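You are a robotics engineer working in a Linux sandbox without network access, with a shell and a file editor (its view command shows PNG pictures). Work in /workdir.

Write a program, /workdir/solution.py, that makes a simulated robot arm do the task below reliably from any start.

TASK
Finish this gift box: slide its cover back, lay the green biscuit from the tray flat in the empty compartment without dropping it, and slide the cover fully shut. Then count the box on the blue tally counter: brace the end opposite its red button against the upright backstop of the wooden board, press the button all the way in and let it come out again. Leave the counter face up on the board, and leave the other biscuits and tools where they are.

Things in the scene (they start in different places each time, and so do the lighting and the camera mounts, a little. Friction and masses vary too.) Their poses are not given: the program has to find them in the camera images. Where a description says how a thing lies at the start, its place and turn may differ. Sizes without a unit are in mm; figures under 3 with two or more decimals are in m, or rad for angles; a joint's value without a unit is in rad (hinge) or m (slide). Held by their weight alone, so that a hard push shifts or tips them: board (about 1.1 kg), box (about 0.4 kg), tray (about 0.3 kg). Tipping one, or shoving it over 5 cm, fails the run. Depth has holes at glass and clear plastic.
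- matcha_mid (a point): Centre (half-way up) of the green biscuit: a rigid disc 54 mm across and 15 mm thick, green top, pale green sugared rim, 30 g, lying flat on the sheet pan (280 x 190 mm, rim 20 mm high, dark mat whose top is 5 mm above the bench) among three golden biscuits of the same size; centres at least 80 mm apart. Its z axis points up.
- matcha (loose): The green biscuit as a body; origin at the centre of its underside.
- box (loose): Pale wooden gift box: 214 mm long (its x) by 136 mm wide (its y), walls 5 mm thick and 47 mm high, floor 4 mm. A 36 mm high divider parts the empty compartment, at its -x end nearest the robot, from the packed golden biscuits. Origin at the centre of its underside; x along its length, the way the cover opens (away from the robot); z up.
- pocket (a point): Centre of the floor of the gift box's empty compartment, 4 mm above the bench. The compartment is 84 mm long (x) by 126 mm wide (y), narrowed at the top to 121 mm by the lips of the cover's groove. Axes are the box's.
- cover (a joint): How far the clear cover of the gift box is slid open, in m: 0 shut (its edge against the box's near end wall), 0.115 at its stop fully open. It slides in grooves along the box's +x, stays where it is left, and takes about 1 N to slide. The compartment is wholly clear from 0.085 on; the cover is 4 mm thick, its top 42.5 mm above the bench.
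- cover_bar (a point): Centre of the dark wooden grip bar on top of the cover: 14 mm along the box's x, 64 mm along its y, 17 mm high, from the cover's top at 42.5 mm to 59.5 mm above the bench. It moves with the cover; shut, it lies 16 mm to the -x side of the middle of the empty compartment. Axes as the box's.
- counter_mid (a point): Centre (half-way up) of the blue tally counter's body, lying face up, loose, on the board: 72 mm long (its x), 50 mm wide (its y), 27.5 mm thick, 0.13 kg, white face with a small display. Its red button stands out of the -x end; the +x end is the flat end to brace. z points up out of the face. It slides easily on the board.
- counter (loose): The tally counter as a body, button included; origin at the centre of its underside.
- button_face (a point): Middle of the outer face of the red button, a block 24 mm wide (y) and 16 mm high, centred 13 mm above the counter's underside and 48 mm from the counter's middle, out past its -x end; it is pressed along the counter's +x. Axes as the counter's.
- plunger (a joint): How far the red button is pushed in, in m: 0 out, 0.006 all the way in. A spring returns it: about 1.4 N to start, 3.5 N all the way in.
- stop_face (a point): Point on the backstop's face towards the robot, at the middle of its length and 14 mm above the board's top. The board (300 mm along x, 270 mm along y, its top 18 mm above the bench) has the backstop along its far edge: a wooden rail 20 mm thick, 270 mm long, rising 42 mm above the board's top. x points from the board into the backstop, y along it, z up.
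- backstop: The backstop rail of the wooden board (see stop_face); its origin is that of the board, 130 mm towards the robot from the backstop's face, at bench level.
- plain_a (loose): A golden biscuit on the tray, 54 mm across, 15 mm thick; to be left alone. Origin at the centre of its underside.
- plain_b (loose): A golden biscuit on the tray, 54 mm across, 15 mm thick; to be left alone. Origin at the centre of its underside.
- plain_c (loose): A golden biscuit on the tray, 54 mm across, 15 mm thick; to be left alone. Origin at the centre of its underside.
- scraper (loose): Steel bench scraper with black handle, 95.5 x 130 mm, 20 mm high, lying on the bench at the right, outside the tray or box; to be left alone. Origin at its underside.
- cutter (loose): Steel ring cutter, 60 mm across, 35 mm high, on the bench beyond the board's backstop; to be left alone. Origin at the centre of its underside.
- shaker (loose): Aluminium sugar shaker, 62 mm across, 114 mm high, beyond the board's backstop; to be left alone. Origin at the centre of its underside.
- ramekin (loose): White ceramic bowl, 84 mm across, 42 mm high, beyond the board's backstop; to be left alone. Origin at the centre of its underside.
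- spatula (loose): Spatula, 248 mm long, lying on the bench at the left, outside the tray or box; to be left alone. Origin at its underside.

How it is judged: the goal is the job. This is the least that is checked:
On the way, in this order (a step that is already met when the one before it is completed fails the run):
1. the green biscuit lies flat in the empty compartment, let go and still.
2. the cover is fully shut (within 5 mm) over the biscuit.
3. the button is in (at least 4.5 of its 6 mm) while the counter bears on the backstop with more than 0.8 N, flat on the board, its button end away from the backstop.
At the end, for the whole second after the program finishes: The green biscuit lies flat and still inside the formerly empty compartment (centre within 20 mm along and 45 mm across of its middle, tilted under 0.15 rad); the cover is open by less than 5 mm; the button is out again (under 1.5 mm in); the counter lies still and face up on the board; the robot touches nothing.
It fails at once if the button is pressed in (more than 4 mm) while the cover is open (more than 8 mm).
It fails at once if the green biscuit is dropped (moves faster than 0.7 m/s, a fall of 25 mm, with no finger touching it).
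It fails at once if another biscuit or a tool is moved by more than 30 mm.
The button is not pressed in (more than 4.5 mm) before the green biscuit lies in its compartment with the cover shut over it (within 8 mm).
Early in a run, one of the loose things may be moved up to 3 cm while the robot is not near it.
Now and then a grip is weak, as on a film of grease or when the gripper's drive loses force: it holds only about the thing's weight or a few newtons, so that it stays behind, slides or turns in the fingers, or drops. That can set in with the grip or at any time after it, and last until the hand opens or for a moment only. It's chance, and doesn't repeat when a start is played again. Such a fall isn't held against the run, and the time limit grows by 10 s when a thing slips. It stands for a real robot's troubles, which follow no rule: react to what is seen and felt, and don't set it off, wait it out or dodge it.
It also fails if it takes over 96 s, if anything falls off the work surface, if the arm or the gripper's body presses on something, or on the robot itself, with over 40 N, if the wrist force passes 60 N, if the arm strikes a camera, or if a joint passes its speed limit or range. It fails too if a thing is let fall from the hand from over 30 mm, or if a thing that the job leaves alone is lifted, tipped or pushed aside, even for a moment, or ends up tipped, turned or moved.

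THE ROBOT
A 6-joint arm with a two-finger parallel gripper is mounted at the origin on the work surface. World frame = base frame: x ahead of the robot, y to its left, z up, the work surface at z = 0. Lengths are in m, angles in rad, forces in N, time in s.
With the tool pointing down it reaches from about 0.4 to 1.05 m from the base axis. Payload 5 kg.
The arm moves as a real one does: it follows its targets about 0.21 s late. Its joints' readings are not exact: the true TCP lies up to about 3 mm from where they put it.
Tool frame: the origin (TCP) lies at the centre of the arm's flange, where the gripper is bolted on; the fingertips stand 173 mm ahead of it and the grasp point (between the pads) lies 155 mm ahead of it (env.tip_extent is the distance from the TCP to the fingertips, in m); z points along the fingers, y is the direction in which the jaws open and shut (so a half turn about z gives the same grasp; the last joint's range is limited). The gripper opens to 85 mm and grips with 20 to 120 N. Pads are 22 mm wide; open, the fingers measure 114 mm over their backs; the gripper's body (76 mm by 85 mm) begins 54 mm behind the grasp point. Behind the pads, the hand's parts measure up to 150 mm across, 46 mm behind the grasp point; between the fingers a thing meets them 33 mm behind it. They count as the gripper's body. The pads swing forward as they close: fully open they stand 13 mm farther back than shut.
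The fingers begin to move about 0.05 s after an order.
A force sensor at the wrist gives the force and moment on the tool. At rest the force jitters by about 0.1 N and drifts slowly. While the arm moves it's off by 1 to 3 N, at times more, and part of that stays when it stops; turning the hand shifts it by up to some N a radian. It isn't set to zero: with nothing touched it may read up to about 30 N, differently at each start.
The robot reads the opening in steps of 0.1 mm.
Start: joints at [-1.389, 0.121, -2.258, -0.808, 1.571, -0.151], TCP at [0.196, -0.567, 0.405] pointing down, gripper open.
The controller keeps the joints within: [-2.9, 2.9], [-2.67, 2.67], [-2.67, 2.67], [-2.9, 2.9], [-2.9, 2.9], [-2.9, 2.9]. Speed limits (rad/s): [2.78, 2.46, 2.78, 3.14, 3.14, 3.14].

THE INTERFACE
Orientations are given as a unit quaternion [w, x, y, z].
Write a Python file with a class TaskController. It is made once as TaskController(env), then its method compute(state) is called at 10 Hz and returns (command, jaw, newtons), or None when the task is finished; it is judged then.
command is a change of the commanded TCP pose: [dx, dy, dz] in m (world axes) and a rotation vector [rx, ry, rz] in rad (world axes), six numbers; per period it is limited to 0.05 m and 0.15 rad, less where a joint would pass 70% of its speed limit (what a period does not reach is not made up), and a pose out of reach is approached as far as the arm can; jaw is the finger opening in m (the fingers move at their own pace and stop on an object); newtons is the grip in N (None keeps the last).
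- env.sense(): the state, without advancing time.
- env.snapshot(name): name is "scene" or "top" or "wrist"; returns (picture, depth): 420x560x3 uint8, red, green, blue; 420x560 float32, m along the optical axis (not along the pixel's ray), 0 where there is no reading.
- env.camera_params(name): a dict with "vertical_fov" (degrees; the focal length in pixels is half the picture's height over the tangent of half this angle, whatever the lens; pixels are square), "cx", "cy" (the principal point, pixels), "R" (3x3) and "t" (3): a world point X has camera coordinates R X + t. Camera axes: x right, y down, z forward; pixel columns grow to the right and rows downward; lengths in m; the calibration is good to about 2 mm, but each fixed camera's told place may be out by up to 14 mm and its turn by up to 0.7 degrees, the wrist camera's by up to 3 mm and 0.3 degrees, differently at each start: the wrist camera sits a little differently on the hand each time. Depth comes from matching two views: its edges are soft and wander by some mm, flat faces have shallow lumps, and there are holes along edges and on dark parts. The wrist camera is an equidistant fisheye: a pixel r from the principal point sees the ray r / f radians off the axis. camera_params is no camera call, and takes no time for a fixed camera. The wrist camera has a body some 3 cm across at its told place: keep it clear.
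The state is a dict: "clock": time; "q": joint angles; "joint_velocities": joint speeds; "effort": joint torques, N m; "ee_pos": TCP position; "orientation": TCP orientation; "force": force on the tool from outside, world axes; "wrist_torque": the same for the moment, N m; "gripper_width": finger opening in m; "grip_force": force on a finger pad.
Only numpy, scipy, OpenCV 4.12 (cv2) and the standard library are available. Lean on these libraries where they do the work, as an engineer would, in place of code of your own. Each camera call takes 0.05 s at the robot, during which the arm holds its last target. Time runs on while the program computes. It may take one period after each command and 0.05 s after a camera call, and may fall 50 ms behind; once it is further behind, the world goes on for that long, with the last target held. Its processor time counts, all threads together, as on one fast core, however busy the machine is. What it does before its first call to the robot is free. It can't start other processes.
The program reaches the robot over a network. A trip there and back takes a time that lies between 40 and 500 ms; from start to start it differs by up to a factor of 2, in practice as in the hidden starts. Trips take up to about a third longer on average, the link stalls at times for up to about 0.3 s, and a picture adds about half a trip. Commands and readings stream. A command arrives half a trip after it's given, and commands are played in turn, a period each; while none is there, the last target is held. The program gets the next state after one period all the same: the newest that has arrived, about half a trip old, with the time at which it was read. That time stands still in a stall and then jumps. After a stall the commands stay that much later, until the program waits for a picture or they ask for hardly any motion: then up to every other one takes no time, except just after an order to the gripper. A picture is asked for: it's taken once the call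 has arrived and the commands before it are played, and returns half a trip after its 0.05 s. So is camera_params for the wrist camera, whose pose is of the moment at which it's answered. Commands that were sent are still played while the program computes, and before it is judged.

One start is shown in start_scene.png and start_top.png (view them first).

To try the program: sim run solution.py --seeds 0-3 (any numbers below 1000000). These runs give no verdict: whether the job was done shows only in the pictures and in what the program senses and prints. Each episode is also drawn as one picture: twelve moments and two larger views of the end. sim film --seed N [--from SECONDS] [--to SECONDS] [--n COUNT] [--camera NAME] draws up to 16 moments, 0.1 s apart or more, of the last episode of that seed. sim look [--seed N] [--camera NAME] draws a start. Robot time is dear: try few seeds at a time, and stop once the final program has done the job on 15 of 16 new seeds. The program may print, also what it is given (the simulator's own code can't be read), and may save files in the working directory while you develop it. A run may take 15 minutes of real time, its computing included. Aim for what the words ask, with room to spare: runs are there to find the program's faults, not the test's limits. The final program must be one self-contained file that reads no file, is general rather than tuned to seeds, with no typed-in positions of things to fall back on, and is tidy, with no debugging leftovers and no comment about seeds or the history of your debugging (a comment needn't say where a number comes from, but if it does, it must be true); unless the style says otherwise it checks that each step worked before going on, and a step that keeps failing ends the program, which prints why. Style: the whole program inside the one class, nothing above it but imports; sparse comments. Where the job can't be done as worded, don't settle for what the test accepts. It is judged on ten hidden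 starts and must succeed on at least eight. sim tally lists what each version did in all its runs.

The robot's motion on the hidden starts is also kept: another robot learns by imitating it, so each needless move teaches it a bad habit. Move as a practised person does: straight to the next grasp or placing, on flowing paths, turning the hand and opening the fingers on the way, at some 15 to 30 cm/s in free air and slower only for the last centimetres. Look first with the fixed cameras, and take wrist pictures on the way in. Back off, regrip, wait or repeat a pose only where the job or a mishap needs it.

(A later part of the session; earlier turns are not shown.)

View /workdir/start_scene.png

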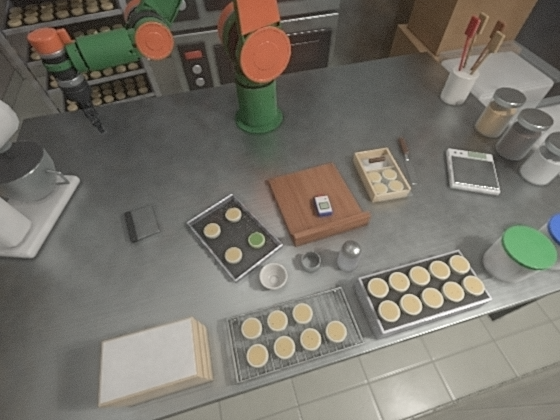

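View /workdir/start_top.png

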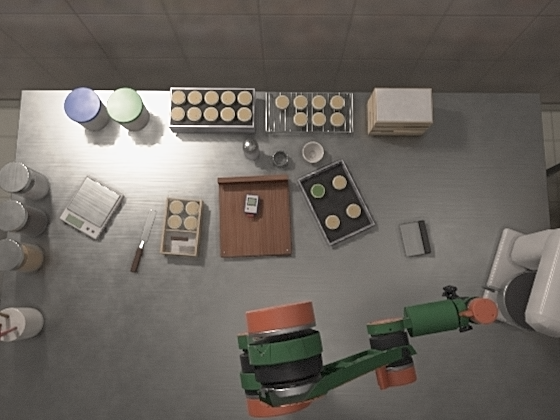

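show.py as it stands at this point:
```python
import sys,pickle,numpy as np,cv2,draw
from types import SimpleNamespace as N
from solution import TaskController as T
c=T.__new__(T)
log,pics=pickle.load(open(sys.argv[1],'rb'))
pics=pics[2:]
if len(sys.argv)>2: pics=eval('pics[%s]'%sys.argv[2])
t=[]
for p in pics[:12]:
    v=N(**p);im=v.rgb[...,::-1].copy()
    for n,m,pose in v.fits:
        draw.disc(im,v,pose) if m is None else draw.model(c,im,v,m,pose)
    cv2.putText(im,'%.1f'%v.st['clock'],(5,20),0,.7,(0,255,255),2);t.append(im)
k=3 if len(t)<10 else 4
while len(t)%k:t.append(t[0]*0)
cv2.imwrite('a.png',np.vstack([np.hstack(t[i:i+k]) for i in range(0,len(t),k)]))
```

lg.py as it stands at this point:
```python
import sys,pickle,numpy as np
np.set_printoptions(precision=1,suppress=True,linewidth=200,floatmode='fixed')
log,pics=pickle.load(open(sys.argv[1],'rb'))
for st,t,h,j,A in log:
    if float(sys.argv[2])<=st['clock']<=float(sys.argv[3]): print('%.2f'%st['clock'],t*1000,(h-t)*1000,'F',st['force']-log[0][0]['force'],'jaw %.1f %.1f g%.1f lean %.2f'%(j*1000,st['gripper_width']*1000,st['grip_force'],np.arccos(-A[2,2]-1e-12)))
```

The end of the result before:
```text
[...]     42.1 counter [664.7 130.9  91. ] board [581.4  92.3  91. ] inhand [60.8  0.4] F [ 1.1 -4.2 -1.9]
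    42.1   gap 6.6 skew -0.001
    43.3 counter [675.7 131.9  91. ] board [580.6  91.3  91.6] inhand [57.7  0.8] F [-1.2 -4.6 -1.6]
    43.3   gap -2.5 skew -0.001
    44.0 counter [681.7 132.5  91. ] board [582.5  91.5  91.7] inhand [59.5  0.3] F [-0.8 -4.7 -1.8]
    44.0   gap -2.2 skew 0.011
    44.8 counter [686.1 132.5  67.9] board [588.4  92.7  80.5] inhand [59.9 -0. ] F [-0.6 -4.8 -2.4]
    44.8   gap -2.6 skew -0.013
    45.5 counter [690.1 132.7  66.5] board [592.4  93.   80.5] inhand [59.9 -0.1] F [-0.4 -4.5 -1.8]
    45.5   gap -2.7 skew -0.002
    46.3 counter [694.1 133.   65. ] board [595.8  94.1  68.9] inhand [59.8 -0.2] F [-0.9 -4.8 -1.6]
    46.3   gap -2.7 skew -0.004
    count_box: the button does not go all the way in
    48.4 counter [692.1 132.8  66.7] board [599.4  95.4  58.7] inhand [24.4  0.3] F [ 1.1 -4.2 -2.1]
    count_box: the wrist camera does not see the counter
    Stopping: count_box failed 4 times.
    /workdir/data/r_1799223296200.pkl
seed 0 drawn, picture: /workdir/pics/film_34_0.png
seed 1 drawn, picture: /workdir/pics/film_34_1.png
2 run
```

```bash
cd /workdir; python3 show.py data/r_1799223296200.pkl 5:; cp a.png b.png; python3 show.py data/r_1799223273028.pkl 0:9; python3 lg.py data/r_1799223273028.pkl 5.3 8.2;python3 lg.py data/r_1799223273028.pkl 20.8 24; python3 lg.py data/r_1799223296200.pkl 38 45
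```

View /workdir/a.png

View /workdir/b.png

```text
5.45 [ 348.9  444.9   73.0 -101.3 -330.0] [ 4.4  6.4  7.4 -6.9  0.8] F [-1.3 -0.6  0.4] jaw 46.0 46.0 g0.0 lean 0.33
5.55 [ 345.3  438.2   65.5  -96.9 -330.0] [  8.0  13.6  14.9 -10.9   0.7] F [-1.1 -0.4  0.6] jaw 46.0 46.0 g0.0 lean 0.33
5.65 [ 344.0  437.7   59.5  -96.5 -330.0] [  9.2  14.2  20.4 -10.9   1.1] F [-1.2 -0.3  0.5] jaw 46.0 46.0 g0.0 lean 0.33
5.75 [ 344.5  437.6   54.9  -96.5 -330.0] [ 7.7 12.6 23.3 -5.5  2.6] F [-0.8 -0.1  1.0] jaw 46.0 46.0 g0.0 lean 0.33
5.85 [ 348.6  437.2   53.0  -96.5 -330.0] [-0.1  7.1 19.5 -2.5  1.7] F [-1.0 -0.5  0.4] jaw 46.0 46.0 g0.0 lean 0.33
5.95 [ 354.8  436.6   52.7  -96.5 -330.0] [-10.1   2.3  12.5  -2.4  -1.4] F [-0.9 -0.8  0.4] jaw 46.0 46.0 g0.0 lean 0.33
6.05 [ 361.4  436.0   52.3  -96.5 -330.0] [-17.7   1.2   6.7  -1.7  -2.4] F [-1.2 -0.1  0.6] jaw 46.0 46.0 g0.0 lean 0.33
6.15 [ 368.1  435.3   52.0  -96.5 -330.0] [-23.7   0.7   2.0  -1.2  -4.3] F [-1.6 -0.3  0.2] jaw 46.0 46.0 g0.0 lean 0.33
6.25 [ 374.7  434.7   51.7  -96.5 -330.0] [-26.1   1.0   0.4  -0.6  -3.8] F [-2.0 -0.5  0.0] jaw 46.0 46.0 g0.0 lean 0.33
6.35 [ 381.3  434.0   51.4  -96.5 -330.0] [-25.6   2.0   1.6  -0.0  -0.8] F [-2.6 -0.5  0.1] jaw 46.0 46.0 g0.4 lean 0.33
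6.45 [ 387.9  433.4   51.1  -96.5 -330.0] [-24.9   2.6   2.7   0.3   1.3] F [-2.4 -0.0 -0.1] jaw 46.0 46.0 g0.4 lean 0.33
6.55 [ 394.6  432.8   50.8  -96.5 -330.0] [-24.9   2.6   2.9   0.2   1.7] F [-3.0 -0.6  1.8] jaw 46.0 46.0 g0.8 lean 0.33
6.65 [ 401.2  432.1   50.4  -96.5 -330.0] [-25.3   2.4   2.5   0.1   1.0] F [-2.2  0.0  2.3] jaw 46.0 46.0 g0.9 lean 0.33
6.75 [ 407.8  431.5   50.1  -96.5 -330.0] [-25.6   2.3   2.0  -0.0   0.3] F [-2.6  0.0  2.5] jaw 46.0 46.0 g0.9 lean 0.33
6.85 [ 414.5  430.8   49.8  -96.5 -330.0] [-25.7   2.2   1.8  -0.1  -0.0] F [-2.1 -0.0  2.7] jaw 46.0 46.0 g0.9 lean 0.33
6.95 [ 421.1  430.2   49.5  -96.5 -330.0] [-25.8   2.2   1.8  -0.0   0.1] F [-2.8 -0.2  3.0] jaw 46.0 46.0 g1.0 lean 0.33
7.05 [ 427.7  429.5   49.2  -96.5 -330.0] [-25.7   2.2   1.9   0.0   0.2] F [-2.6 -0.6  3.0] jaw 46.0 46.0 g1.0 lean 0.33
7.15 [ 434.2  428.9   48.9  -96.5 -330.0] [-25.6   2.2   1.9   0.0   0.1] F [-2.4  0.1  3.2] jaw 46.0 46.0 g0.9 lean 0.33
7.25 [ 436.9  428.7   48.7  -96.5 -330.0] [-21.7   1.8   1.6   0.0   0.1] F [-2.6 -0.0  2.1] jaw 46.0 46.0 g1.0 lean 0.33
7.35 [ 436.9  428.7   48.7  -96.5 -330.0] [-15.1   1.1   1.3  -0.0  -0.0] F [-2.2 -0.2  2.8] jaw 46.0 46.0 g0.9 lean 0.33
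7.45 [ 436.9  428.7   48.7  -96.5 -330.0] [-8.6  0.5  0.9 -0.1  0.0] F [-2.4 -0.1  2.5] jaw 46.0 46.0 g0.9 lean 0.33
7.55 [ 436.8  428.7   51.3  -96.5 -330.0] [-3.2  0.1 -1.8 -0.4  0.3] F [-1.8 -0.1  2.4] jaw 46.0 46.0 g0.9 lean 0.33
7.65 [ 436.3  428.7   58.8  -96.5 -328.6] [-0.4 -0.3 -9.6 -0.6 -1.3] F [-2.0  0.2  2.0] jaw 46.0 46.0 g0.8 lean 0.33
7.75 [ 435.4  428.8   68.6  -96.5 -300.3] [  0.8  -0.6 -19.7  -0.3 -30.3] F [-1.9  0.5  1.2] jaw 70.0 46.0 g0.5 lean 0.30
7.85 [ 434.1  428.9   76.1  -96.5 -239.6] [  1.6  -1.2 -27.1  -0.5 -92.6] F [-1.1 -0.3 -0.0] jaw 70.0 46.0 g0.0 lean 0.24
7.95 [ 432.4  429.1   85.7  -96.5 -160.2] [   3.4   -1.5  -33.4   -0.5 -171.5] F [-1.7 -0.3 -0.4] jaw 70.0 53.1 g0.0 lean 0.16
8.05 [430.9 429.2  94.1 -96.5 -90.1] [   7.2   -1.0  -32.8   -0.7 -224.6] F [-0.8 -0.1 -0.7] jaw 70.0 67.5 g0.0 lean 0.09
8.15 [429.8 429.3 100.2 -96.5 -40.1] [   9.5   -0.1  -27.6   -0.3 -232.9] F [-1.3 -0.8  0.3] jaw 70.0 69.9 g0.0 lean 0.04
20.89 [472.4 426.1  75.1 -94.8 283.8] [ -63.8    7.5    3.7    0.7 -208.2] F [-1.4 -0.9  0.1] jaw 46.0 46.0 g0.0 lean 0.28
20.99 [481.8 425.2  75.2 -94.8 315.2] [ -58.4    5.9    1.5    1.0 -191.6] F [-1.6 -1.1  0.1] jaw 46.0 46.0 g0.0 lean 0.32
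21.09 [485.8 424.8  72.4 -94.8 329.7] [ -45.3    4.0    1.7    1.3 -150.8] F [-0.5 -0.5 -0.3] jaw 46.0 46.0 g0.0 lean 0.33
21.19 [485.8 424.8  64.3 -94.8 330.0] [-29.5   1.8   7.6   1.6 -99.7] F [-0.6 -0.4  0.2] jaw 46.0 46.0 g0.0 lean 0.33
21.29 [486.7 424.8  59.2 -94.8 330.0] [-17.8   0.3  11.2   1.6 -58.4] F [-1.2  0.3 -0.6] jaw 46.0 46.0 g0.0 lean 0.33
21.39 [485.9 424.8  54.5 -94.8 330.0] [ -8.5  -0.7  14.8   1.2 -29.5] F [-1.2 -0.2 -0.3] jaw 46.0 46.0 g0.0 lean 0.33
21.49 [481.4 425.3  52.9 -94.8 330.0] [  0.6  -1.2  13.9   0.8 -13.3] F [-1.5 -0.3 -0.4] jaw 46.0 46.0 g0.0 lean 0.33
21.59 [474.8 425.9  52.6 -94.8 330.0] [ 9.4 -1.8 10.1  0.8 -6.2] F [-1.1 -0.3 -0.5] jaw 46.0 46.0 g0.0 lean 0.33
21.69 [467.9 426.5  52.3 -94.8 330.0] [17.3 -2.3  6.3  0.3 -2.8] F [-1.3 -0.1 -0.2] jaw 46.0 46.0 g0.0 lean 0.33
21.79 [461.1 427.2  52.0 -94.8 330.0] [23.4 -3.1  3.4  0.3 -1.2] F [-0.8 -0.0 -0.3] jaw 46.0 46.0 g0.0 lean 0.33
21.89 [454.2 427.8  51.7 -94.8 330.0] [26.9 -2.8  2.7 -1.5  0.8] F [-0.7 -0.7 -0.4] jaw 46.0 46.0 g0.0 lean 0.33
21.99 [447.4 428.5  51.4 -94.8 330.0] [27.4 -2.7  2.7 -0.8  1.4] F [ 0.2 -0.4  2.4] jaw 46.0 46.0 g1.0 lean 0.33
22.09 [440.5 429.1  51.1 -94.8 330.0] [26.7 -2.8  2.3  0.0  0.5] F [ 0.2 -0.4  2.1] jaw 46.0 46.0 g0.9 lean 0.33
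22.19 [433.7 429.8  50.7 -94.8 330.0] [26.6 -2.8  2.2  0.4  0.4] F [ 0.2 -0.4  1.7] jaw 46.0 46.0 g1.0 lean 0.33
22.29 [426.8 430.4  50.4 -94.8 330.0] [26.8 -2.7  2.1  0.3  0.5] F [ 0.1 -0.5  2.1] jaw 46.0 46.0 g0.9 lean 0.33
22.39 [420.0 431.1  50.1 -94.8 330.0] [26.8 -2.7  2.0  0.1  0.3] F [0.0 0.1 1.8] jaw 46.0 46.0 g1.0 lean 0.33
22.49 [413.1 431.8  49.8 -94.8 330.0] [26.8 -2.8  1.8  0.1  0.1] F [-0.2 -0.2  1.9] jaw 46.0 46.0 g0.9 lean 0.33
22.59 [406.3 432.4  49.5 -94.8 330.0] [26.8 -2.9  1.8  0.1 -0.0] F [-0.3 -0.3  2.4] jaw 46.0 46.0 g1.0 lean 0.33
22.69 [399.4 433.1  49.2 -94.8 330.0] [26.8 -2.9  1.8  0.0  0.0] F [ 0.1 -0.5  2.4] jaw 46.0 46.0 g1.0 lean 0.33
22.79 [392.7 433.7  48.9 -94.8 330.0] [26.7 -2.9  1.8 -0.0  0.0] F [ 0.3 -0.3  2.0] jaw 46.0 46.0 g1.0 lean 0.33
22.89 [389.8 434.0  48.7 -94.8 330.0] [22.8 -2.5  1.6 -0.0  0.0] F [0.5 0.2 2.1] jaw 46.0 46.0 g1.0 lean 0.33
22.99 [389.8 434.0  48.7 -94.8 330.0] [15.9 -1.8  1.2 -0.0 -0.0] F [-0.4 -0.4  2.0] jaw 46.0 46.0 g1.0 lean 0.33
23.09 [389.8 434.0  48.7 -94.8 330.0] [ 9.1 -1.2  0.9  0.1 -0.1] F [-0.2 -0.4  2.0] jaw 46.0 46.0 g0.9 lean 0.33
23.19 [389.9 434.0  51.3 -94.8 330.0] [ 3.5 -0.7 -2.0  0.9 -0.5] F [-0.9  0.1  1.5] jaw 46.0 46.0 g0.9 lean 0.33
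23.29 [390.4 433.9  58.8 -94.8 328.6] [ 0.6 -0.5 -9.6  1.1  1.1] F [ 0.5 -0.4  2.2] jaw 46.0 46.0 g1.3 lean 0.33
23.39 [391.3 433.8  68.6 -94.8 300.3] [ -0.8  -0.2 -19.3   0.3  29.6] F [ 0.3 -0.6  0.7] jaw 70.0 46.0 g0.9 lean 0.30
23.49 [392.6 433.7  76.1 -94.8 239.6] [ -2.3  -0.2 -26.1  -0.2  90.2] F [-0.6  0.2 -0.5] jaw 70.0 46.0 g0.2 lean 0.24
23.59 [394.3 433.5  85.7 -94.8 160.2] [ -4.7  -0.7 -33.6   1.0 166.4] F [-0.6 -0.5 -0.5] jaw 70.0 53.1 g0.0 lean 0.16
23.69 [395.8 433.4  94.1 -94.8  90.1] [ -7.2  -0.8 -37.1   2.3 220.1] F [-2.7 -0.6 -0.4] jaw 70.0 67.5 g0.0 lean 0.09
23.79 [396.9 433.3 100.2 -94.8  40.1] [ -8.1  -0.6 -35.9   4.1 233.1] F [-1.2  0.1 -0.2] jaw 70.0 69.9 g0.0 lean 0.04
23.89 [397.6 433.2 103.8 -94.8  10.1] [ -7.2  -0.5 -30.7   4.1 205.5] F [-1.4 -0.2 -0.8] jaw 70.0 69.9 g0.0 lean 0.01
23.99 [397.8 433.2 105.0 -94.8   0.0] [ -5.0  -0.7 -20.7   2.3 152.3] F [-1.4 -0.6 -0.4] jaw 70.0 69.9 g0.0 lean 0.00
38.06 [649.4 129.6  25.4 221.2   0.0] [-1.7 -1.5 28.5 -8.4 -4.5] F [ 0.0  1.6 -0.8] jaw 64.0 64.0 g0.0 lean 0.00
38.16 [649.4 129.6  22.9 221.2   0.0] [-2.2 -1.5 17.0 -3.9 -8.2] F [-0.0  1.3 -0.7] jaw 64.0 64.0 g0.0 lean 0.00
38.26 [649.4 129.6  22.9 221.2   0.0] [-2.2 -1.3  9.3 -2.1 -7.8] F [ 0.8  1.2 -0.5] jaw 64.0 64.0 g0.0 lean 0.00
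38.36 [649.4 129.6  22.9 221.2   0.0] [-0.6 -0.9  7.0 -1.0 -2.3] F [0.7 0.8 0.5] jaw 0.0 64.0 g0.0 lean 0.00
38.46 [649.4 129.6  22.9 221.2   0.0] [ 0.8 -0.5  5.5 -0.4  2.0] F [0.4 1.4 0.4] jaw 0.0 64.0 g0.0 lean 0.00
38.56 [649.4 129.6  22.9 221.2   0.0] [ 0.8 -0.4  3.3 -0.1  2.0] F [ 0.6  1.5 -0.0] jaw 0.0 57.0 g0.0 lean 0.00
38.66 [647.9 129.4  24.6 221.2   0.0] [ 2.6 -0.2  0.7 -0.0  3.0] F [-2.2  1.0 12.5] jaw 0.0 49.5 g23.8 lean 0.00
38.76 [643.6 129.0  29.3 216.4   0.0] [ 7.0  0.2 -4.0  4.8  3.4] F [-2.2  0.6 10.7] jaw 0.0 49.4 g24.8 lean 0.00
38.86 [642.3 128.9  30.9 183.7   0.0] [ 8.3  0.3 -5.6 37.5  3.2] F [0.4 1.0 1.4] jaw 0.0 49.4 g26.9 lean 0.00
38.95 [642.3 128.9  30.9 134.3   0.0] [ 8.1  0.3 -5.6 87.0  3.0] F [ 0.7  1.3 -0.7] jaw 0.0 49.7 g14.5 lean 0.00
39.06 [642.3 128.9  30.9 102.2   0.0] [  5.2   0.1  -4.8 117.5   0.3] F [ 0.4  1.4 -1.5] jaw 0.0 49.7 g13.8 lean 0.00
39.16 [642.3 128.9  30.9  91.3   0.0] [  1.7  -0.1  -2.0 110.7  -0.6] F [-0.2  1.4 -0.9] jaw 0.0 49.7 g12.4 lean 0.00
39.26 [642.3 128.9  30.9  91.3   0.0] [ 0.8 -0.1  1.3 78.4  1.9] F [-0.3  1.5 -0.3] jaw 0.0 49.7 g10.7 lean 0.00
39.36 [642.3 128.9  30.9  91.3   0.0] [ 1.1 -0.1  2.6 44.4  3.4] F [ 0.3  1.3 -0.8] jaw 0.0 49.5 g12.6 lean 0.00
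39.46 [644.5 129.2  30.6  90.5   0.0] [-1.7 -0.4  1.5  4.8  1.3] F [0.2 1.5 1.3] jaw 0.0 49.5 g14.0 lean 0.00
39.84 [650.4 130.0  30.0  88.1   0.0] [-8.0 -1.2  1.5  4.2  0.2] F [0.5 1.2 1.4] jaw 0.0 49.5 g15.4 lean 0.00
39.94 [657.1 130.8  29.3  85.4   0.0] [-14.7  -2.1   2.1   6.5   0.1] F [0.7 1.0 1.5] jaw 0.0 49.5 g15.5 lean 0.00
40.03 [663.8 131.7  28.7  82.8   0.0] [-21.7  -3.0   2.2   8.5  -1.6] F [0.5 0.6 1.4] jaw 0.0 49.5 g15.9 lean 0.00
40.14 [666.6 132.1  25.5  81.6   0.0] [-22.1  -3.2   4.5   7.8  -3.3] F [-1.2  1.5  1.0] jaw 0.0 49.5 g15.0 lean 0.00
40.24 [666.6 132.1  23.4  81.6   0.0] [-15.5  -2.8   6.7   5.1  -1.5] F [0.0 1.6 0.7] jaw 0.0 49.7 g14.0 lean 0.00
40.34 [666.6 132.1  23.4  81.6   0.0] [-8.1 -2.1  6.4  2.6  0.5] F [0.0 1.0 1.5] jaw 0.0 49.7 g14.1 lean 0.00
40.44 [666.6 132.1  23.4  81.6   0.0] [-2.6 -1.2  5.2  1.1  1.7] F [0.1 0.9 1.5] jaw 0.0 49.7 g14.0 lean 0.00
40.54 [666.6 132.1  23.4  81.6   0.0] [-0.7 -0.7  2.5  0.4  0.5] F [0.5 0.5 1.2] jaw 64.0 49.7 g14.0 lean 0.00
40.64 [666.6 132.1  23.4  81.6   0.0] [-1.3 -0.6 -0.2  0.1 -2.8] F [0.8 0.4 1.1] jaw 64.0 49.7 g14.0 lean 0.00
40.74 [663.9 131.8  23.4  82.0   0.0] [ 1.2 -0.3 -0.8 -0.4 -3.5] F [0.4 1.1 0.4] jaw 64.0 56.8 g0.0 lean 0.00
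40.84 [655.7 130.9  23.6  83.3   0.0] [10.0  0.7 -0.7 -1.6 -2.3] F [0.4 1.2 0.3] jaw 64.0 64.0 g0.0 lean 0.00
40.94 [642.4 129.5  24.0  85.2   0.0] [23.7  2.2 -0.6 -3.6 -1.2] F [0.5 1.0 0.4] jaw 64.0 64.0 g0.0 lean 0.00
41.04 [628.2 128.0  24.4  87.4   0.0] [38.4  3.7 -0.0 -5.8  1.6] F [1.0 1.3 0.4] jaw 64.0 64.0 g0.0 lean 0.00
41.14 [614.9 126.6  24.7  89.4   0.0] [48.3  4.9  0.3 -7.7  3.5] F [1.3 1.1 0.5] jaw 64.0 64.0 g0.0 lean 0.00
41.24 [606.7 125.7  24.9  90.6   0.0] [46.4  5.2 -0.3 -6.5  2.0] F [1.0 1.0 0.0] jaw 64.0 64.0 g0.0 lean 0.00
41.34 [604.0 125.4  25.0  91.0   0.0] [35.5  4.2 -0.6 -4.9 -0.2] F [0.9 1.0 0.4] jaw 64.0 64.0 g0.0 lean 0.00
41.44 [604.0 125.4  25.0  91.0   0.0] [22.1  2.8 -0.1 -3.0 -0.7] F [0.0 0.9 1.0] jaw 0.0 64.0 g0.0 lean 0.00
41.54 [604.0 125.4  25.0  91.0   0.0] [10.7  1.5  0.4 -1.4 -1.1] F [-0.4  0.7  0.8] jaw 0.0 64.0 g0.0 lean 0.00
41.64 [604.0 125.4  25.0  91.0   0.0] [ 3.8  0.6  0.6 -0.4 -1.2] F [-0.2  0.9 -0.5] jaw 0.0 57.0 g0.0 lean 0.00
41.74 [604.0 125.4  25.0  91.0   0.0] [ 1.7  0.1  0.7 -0.2 -0.3] F [0.1 0.8 0.2] jaw 0.0 42.1 g0.0 lean 0.00
41.84 [604.0 125.4  25.0  91.0   0.0] [ 1.7 -0.1  1.0 -0.1  1.3] F [0.4 0.8 0.2] jaw 0.0 27.0 g0.0 lean 0.00
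41.93 [605.4 125.5  25.0  91.1   0.0] [-1.1 -0.5  0.5 -0.1  0.0] F [0.5 1.1 0.4] jaw 0.0 13.2 g0.0 lean 0.00
42.29 [607.7 125.7  25.0  91.2   0.0] [-3.6 -0.7  0.4 -0.1 -0.1] F [0.4 1.0 0.4] jaw 0.0 0.0 g0.0 lean 0.00
42.39 [610.1 125.9  25.0  91.3   0.0] [-6.0 -0.9  0.4 -0.2 -0.1] F [0.4 1.0 0.4] jaw 0.0 0.0 g0.0 lean 0.00
42.49 [612.4 126.1  25.0  91.4   0.0] [-8.3 -1.1  0.4 -0.3 -0.3] F [0.4 1.0 0.3] jaw 0.0 0.0 g0.0 lean 0.00
42.59 [614.7 126.4  25.0  91.4   0.0] [-10.0  -1.3   0.3  -0.4  -1.4] F [0.1 1.2 0.3] jaw 0.0 0.0 g0.0 lean 0.00
42.68 [617.1 126.6  25.0  91.5   0.0] [-9.6 -1.4  0.8 -0.5 -0.1] F [0.3 1.0 0.3] jaw 0.0 0.0 g0.0 lean 0.00
42.79 [618.5 126.7  25.0  91.6   0.0] [-7.7 -1.3  1.1 -0.5  1.0] F [-0.1  0.5  0.1] jaw 0.0 0.0 g0.2 lean 0.00
42.89 [618.5 126.7  25.0  91.6   0.0] [-5.5 -1.2  0.7 -0.5  0.5] F [-0.5  1.0  0.4] jaw 0.0 0.0 g0.2 lean 0.00
42.99 [618.5 126.7  25.0  91.6   0.0] [-3.5 -1.1  0.4 -0.5 -0.2] F [-1.6  1.1  1.6] jaw 0.0 0.0 g0.9 lean 0.00
43.08 [619.5 126.8  25.0  91.6   0.0] [-1.2 -0.9  0.5 -0.4 -0.1] F [-2.2  1.7  1.4] jaw 0.0 0.0 g1.2 lean 0.00
43.44 [621.4 127.0  25.0  91.6   0.0] [-3.1 -0.9  0.4 -0.1 -0.3] F [-1.8 -0.0  1.1] jaw 0.0 0.0 g1.0 lean 0.00
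43.54 [622.5 127.1  25.0  91.6   0.0] [-4.0 -0.9  0.5  0.0 -0.2] F [-1.9  0.1  0.5] jaw 0.0 0.0 g1.0 lean 0.00
43.64 [622.5 127.1  25.0  91.6   0.0] [-3.7 -0.8  0.5  0.2 -0.3] F [-1.9 -0.0  0.1] jaw 0.0 0.0 g1.1 lean 0.00
43.74 [622.5 127.1  25.0  91.6   0.0] [-2.5 -0.6  0.5  0.3 -0.3] F [-2.4  0.5 -0.3] jaw 0.0 0.0 g1.2 lean 0.00
43.84 [623.6 127.2  25.0  91.6   0.0] [-1.1 -0.5  0.5  0.4  0.1] F [-1.6  0.9 -0.7] jaw 0.0 0.0 g1.1 lean 0.00
44.18 [625.3 127.3  25.0  91.6   0.0] [-2.9 -0.6  0.4  0.4 -0.1] F [-1.6  0.6  1.4] jaw 0.0 0.0 g0.9 lean 0.00
44.27 [626.4 127.4  25.0  91.6   0.0] [-4.0 -0.7  0.4  0.2 -0.2] F [-1.5  0.6  1.6] jaw 0.0 0.0 g0.8 lean 0.00
44.38 [626.4 127.4  25.0  91.6   0.0] [-3.7 -0.7  0.5  0.2 -0.3] F [-1.9  0.9  0.9] jaw 0.0 0.0 g0.9 lean 0.00
44.48 [626.4 127.4  25.0  91.6   0.0] [-2.5 -0.7  0.6  0.1 -0.2] F [-2.0  0.8 -0.7] jaw 0.0 0.0 g1.1 lean 0.00
44.58 [627.5 127.5  25.0  91.6   0.0] [-1.0 -0.5  0.5  0.1  0.2] F [-1.9  0.4 -1.0] jaw 0.0 0.0 g1.1 lean 0.00
44.93 [629.4 127.7  25.0  91.6   0.0] [-2.9 -0.7  0.5  0.1 -0.1] F [-1.3  0.4  0.8] jaw 0.0 0.0 g0.8 lean 0.00
```

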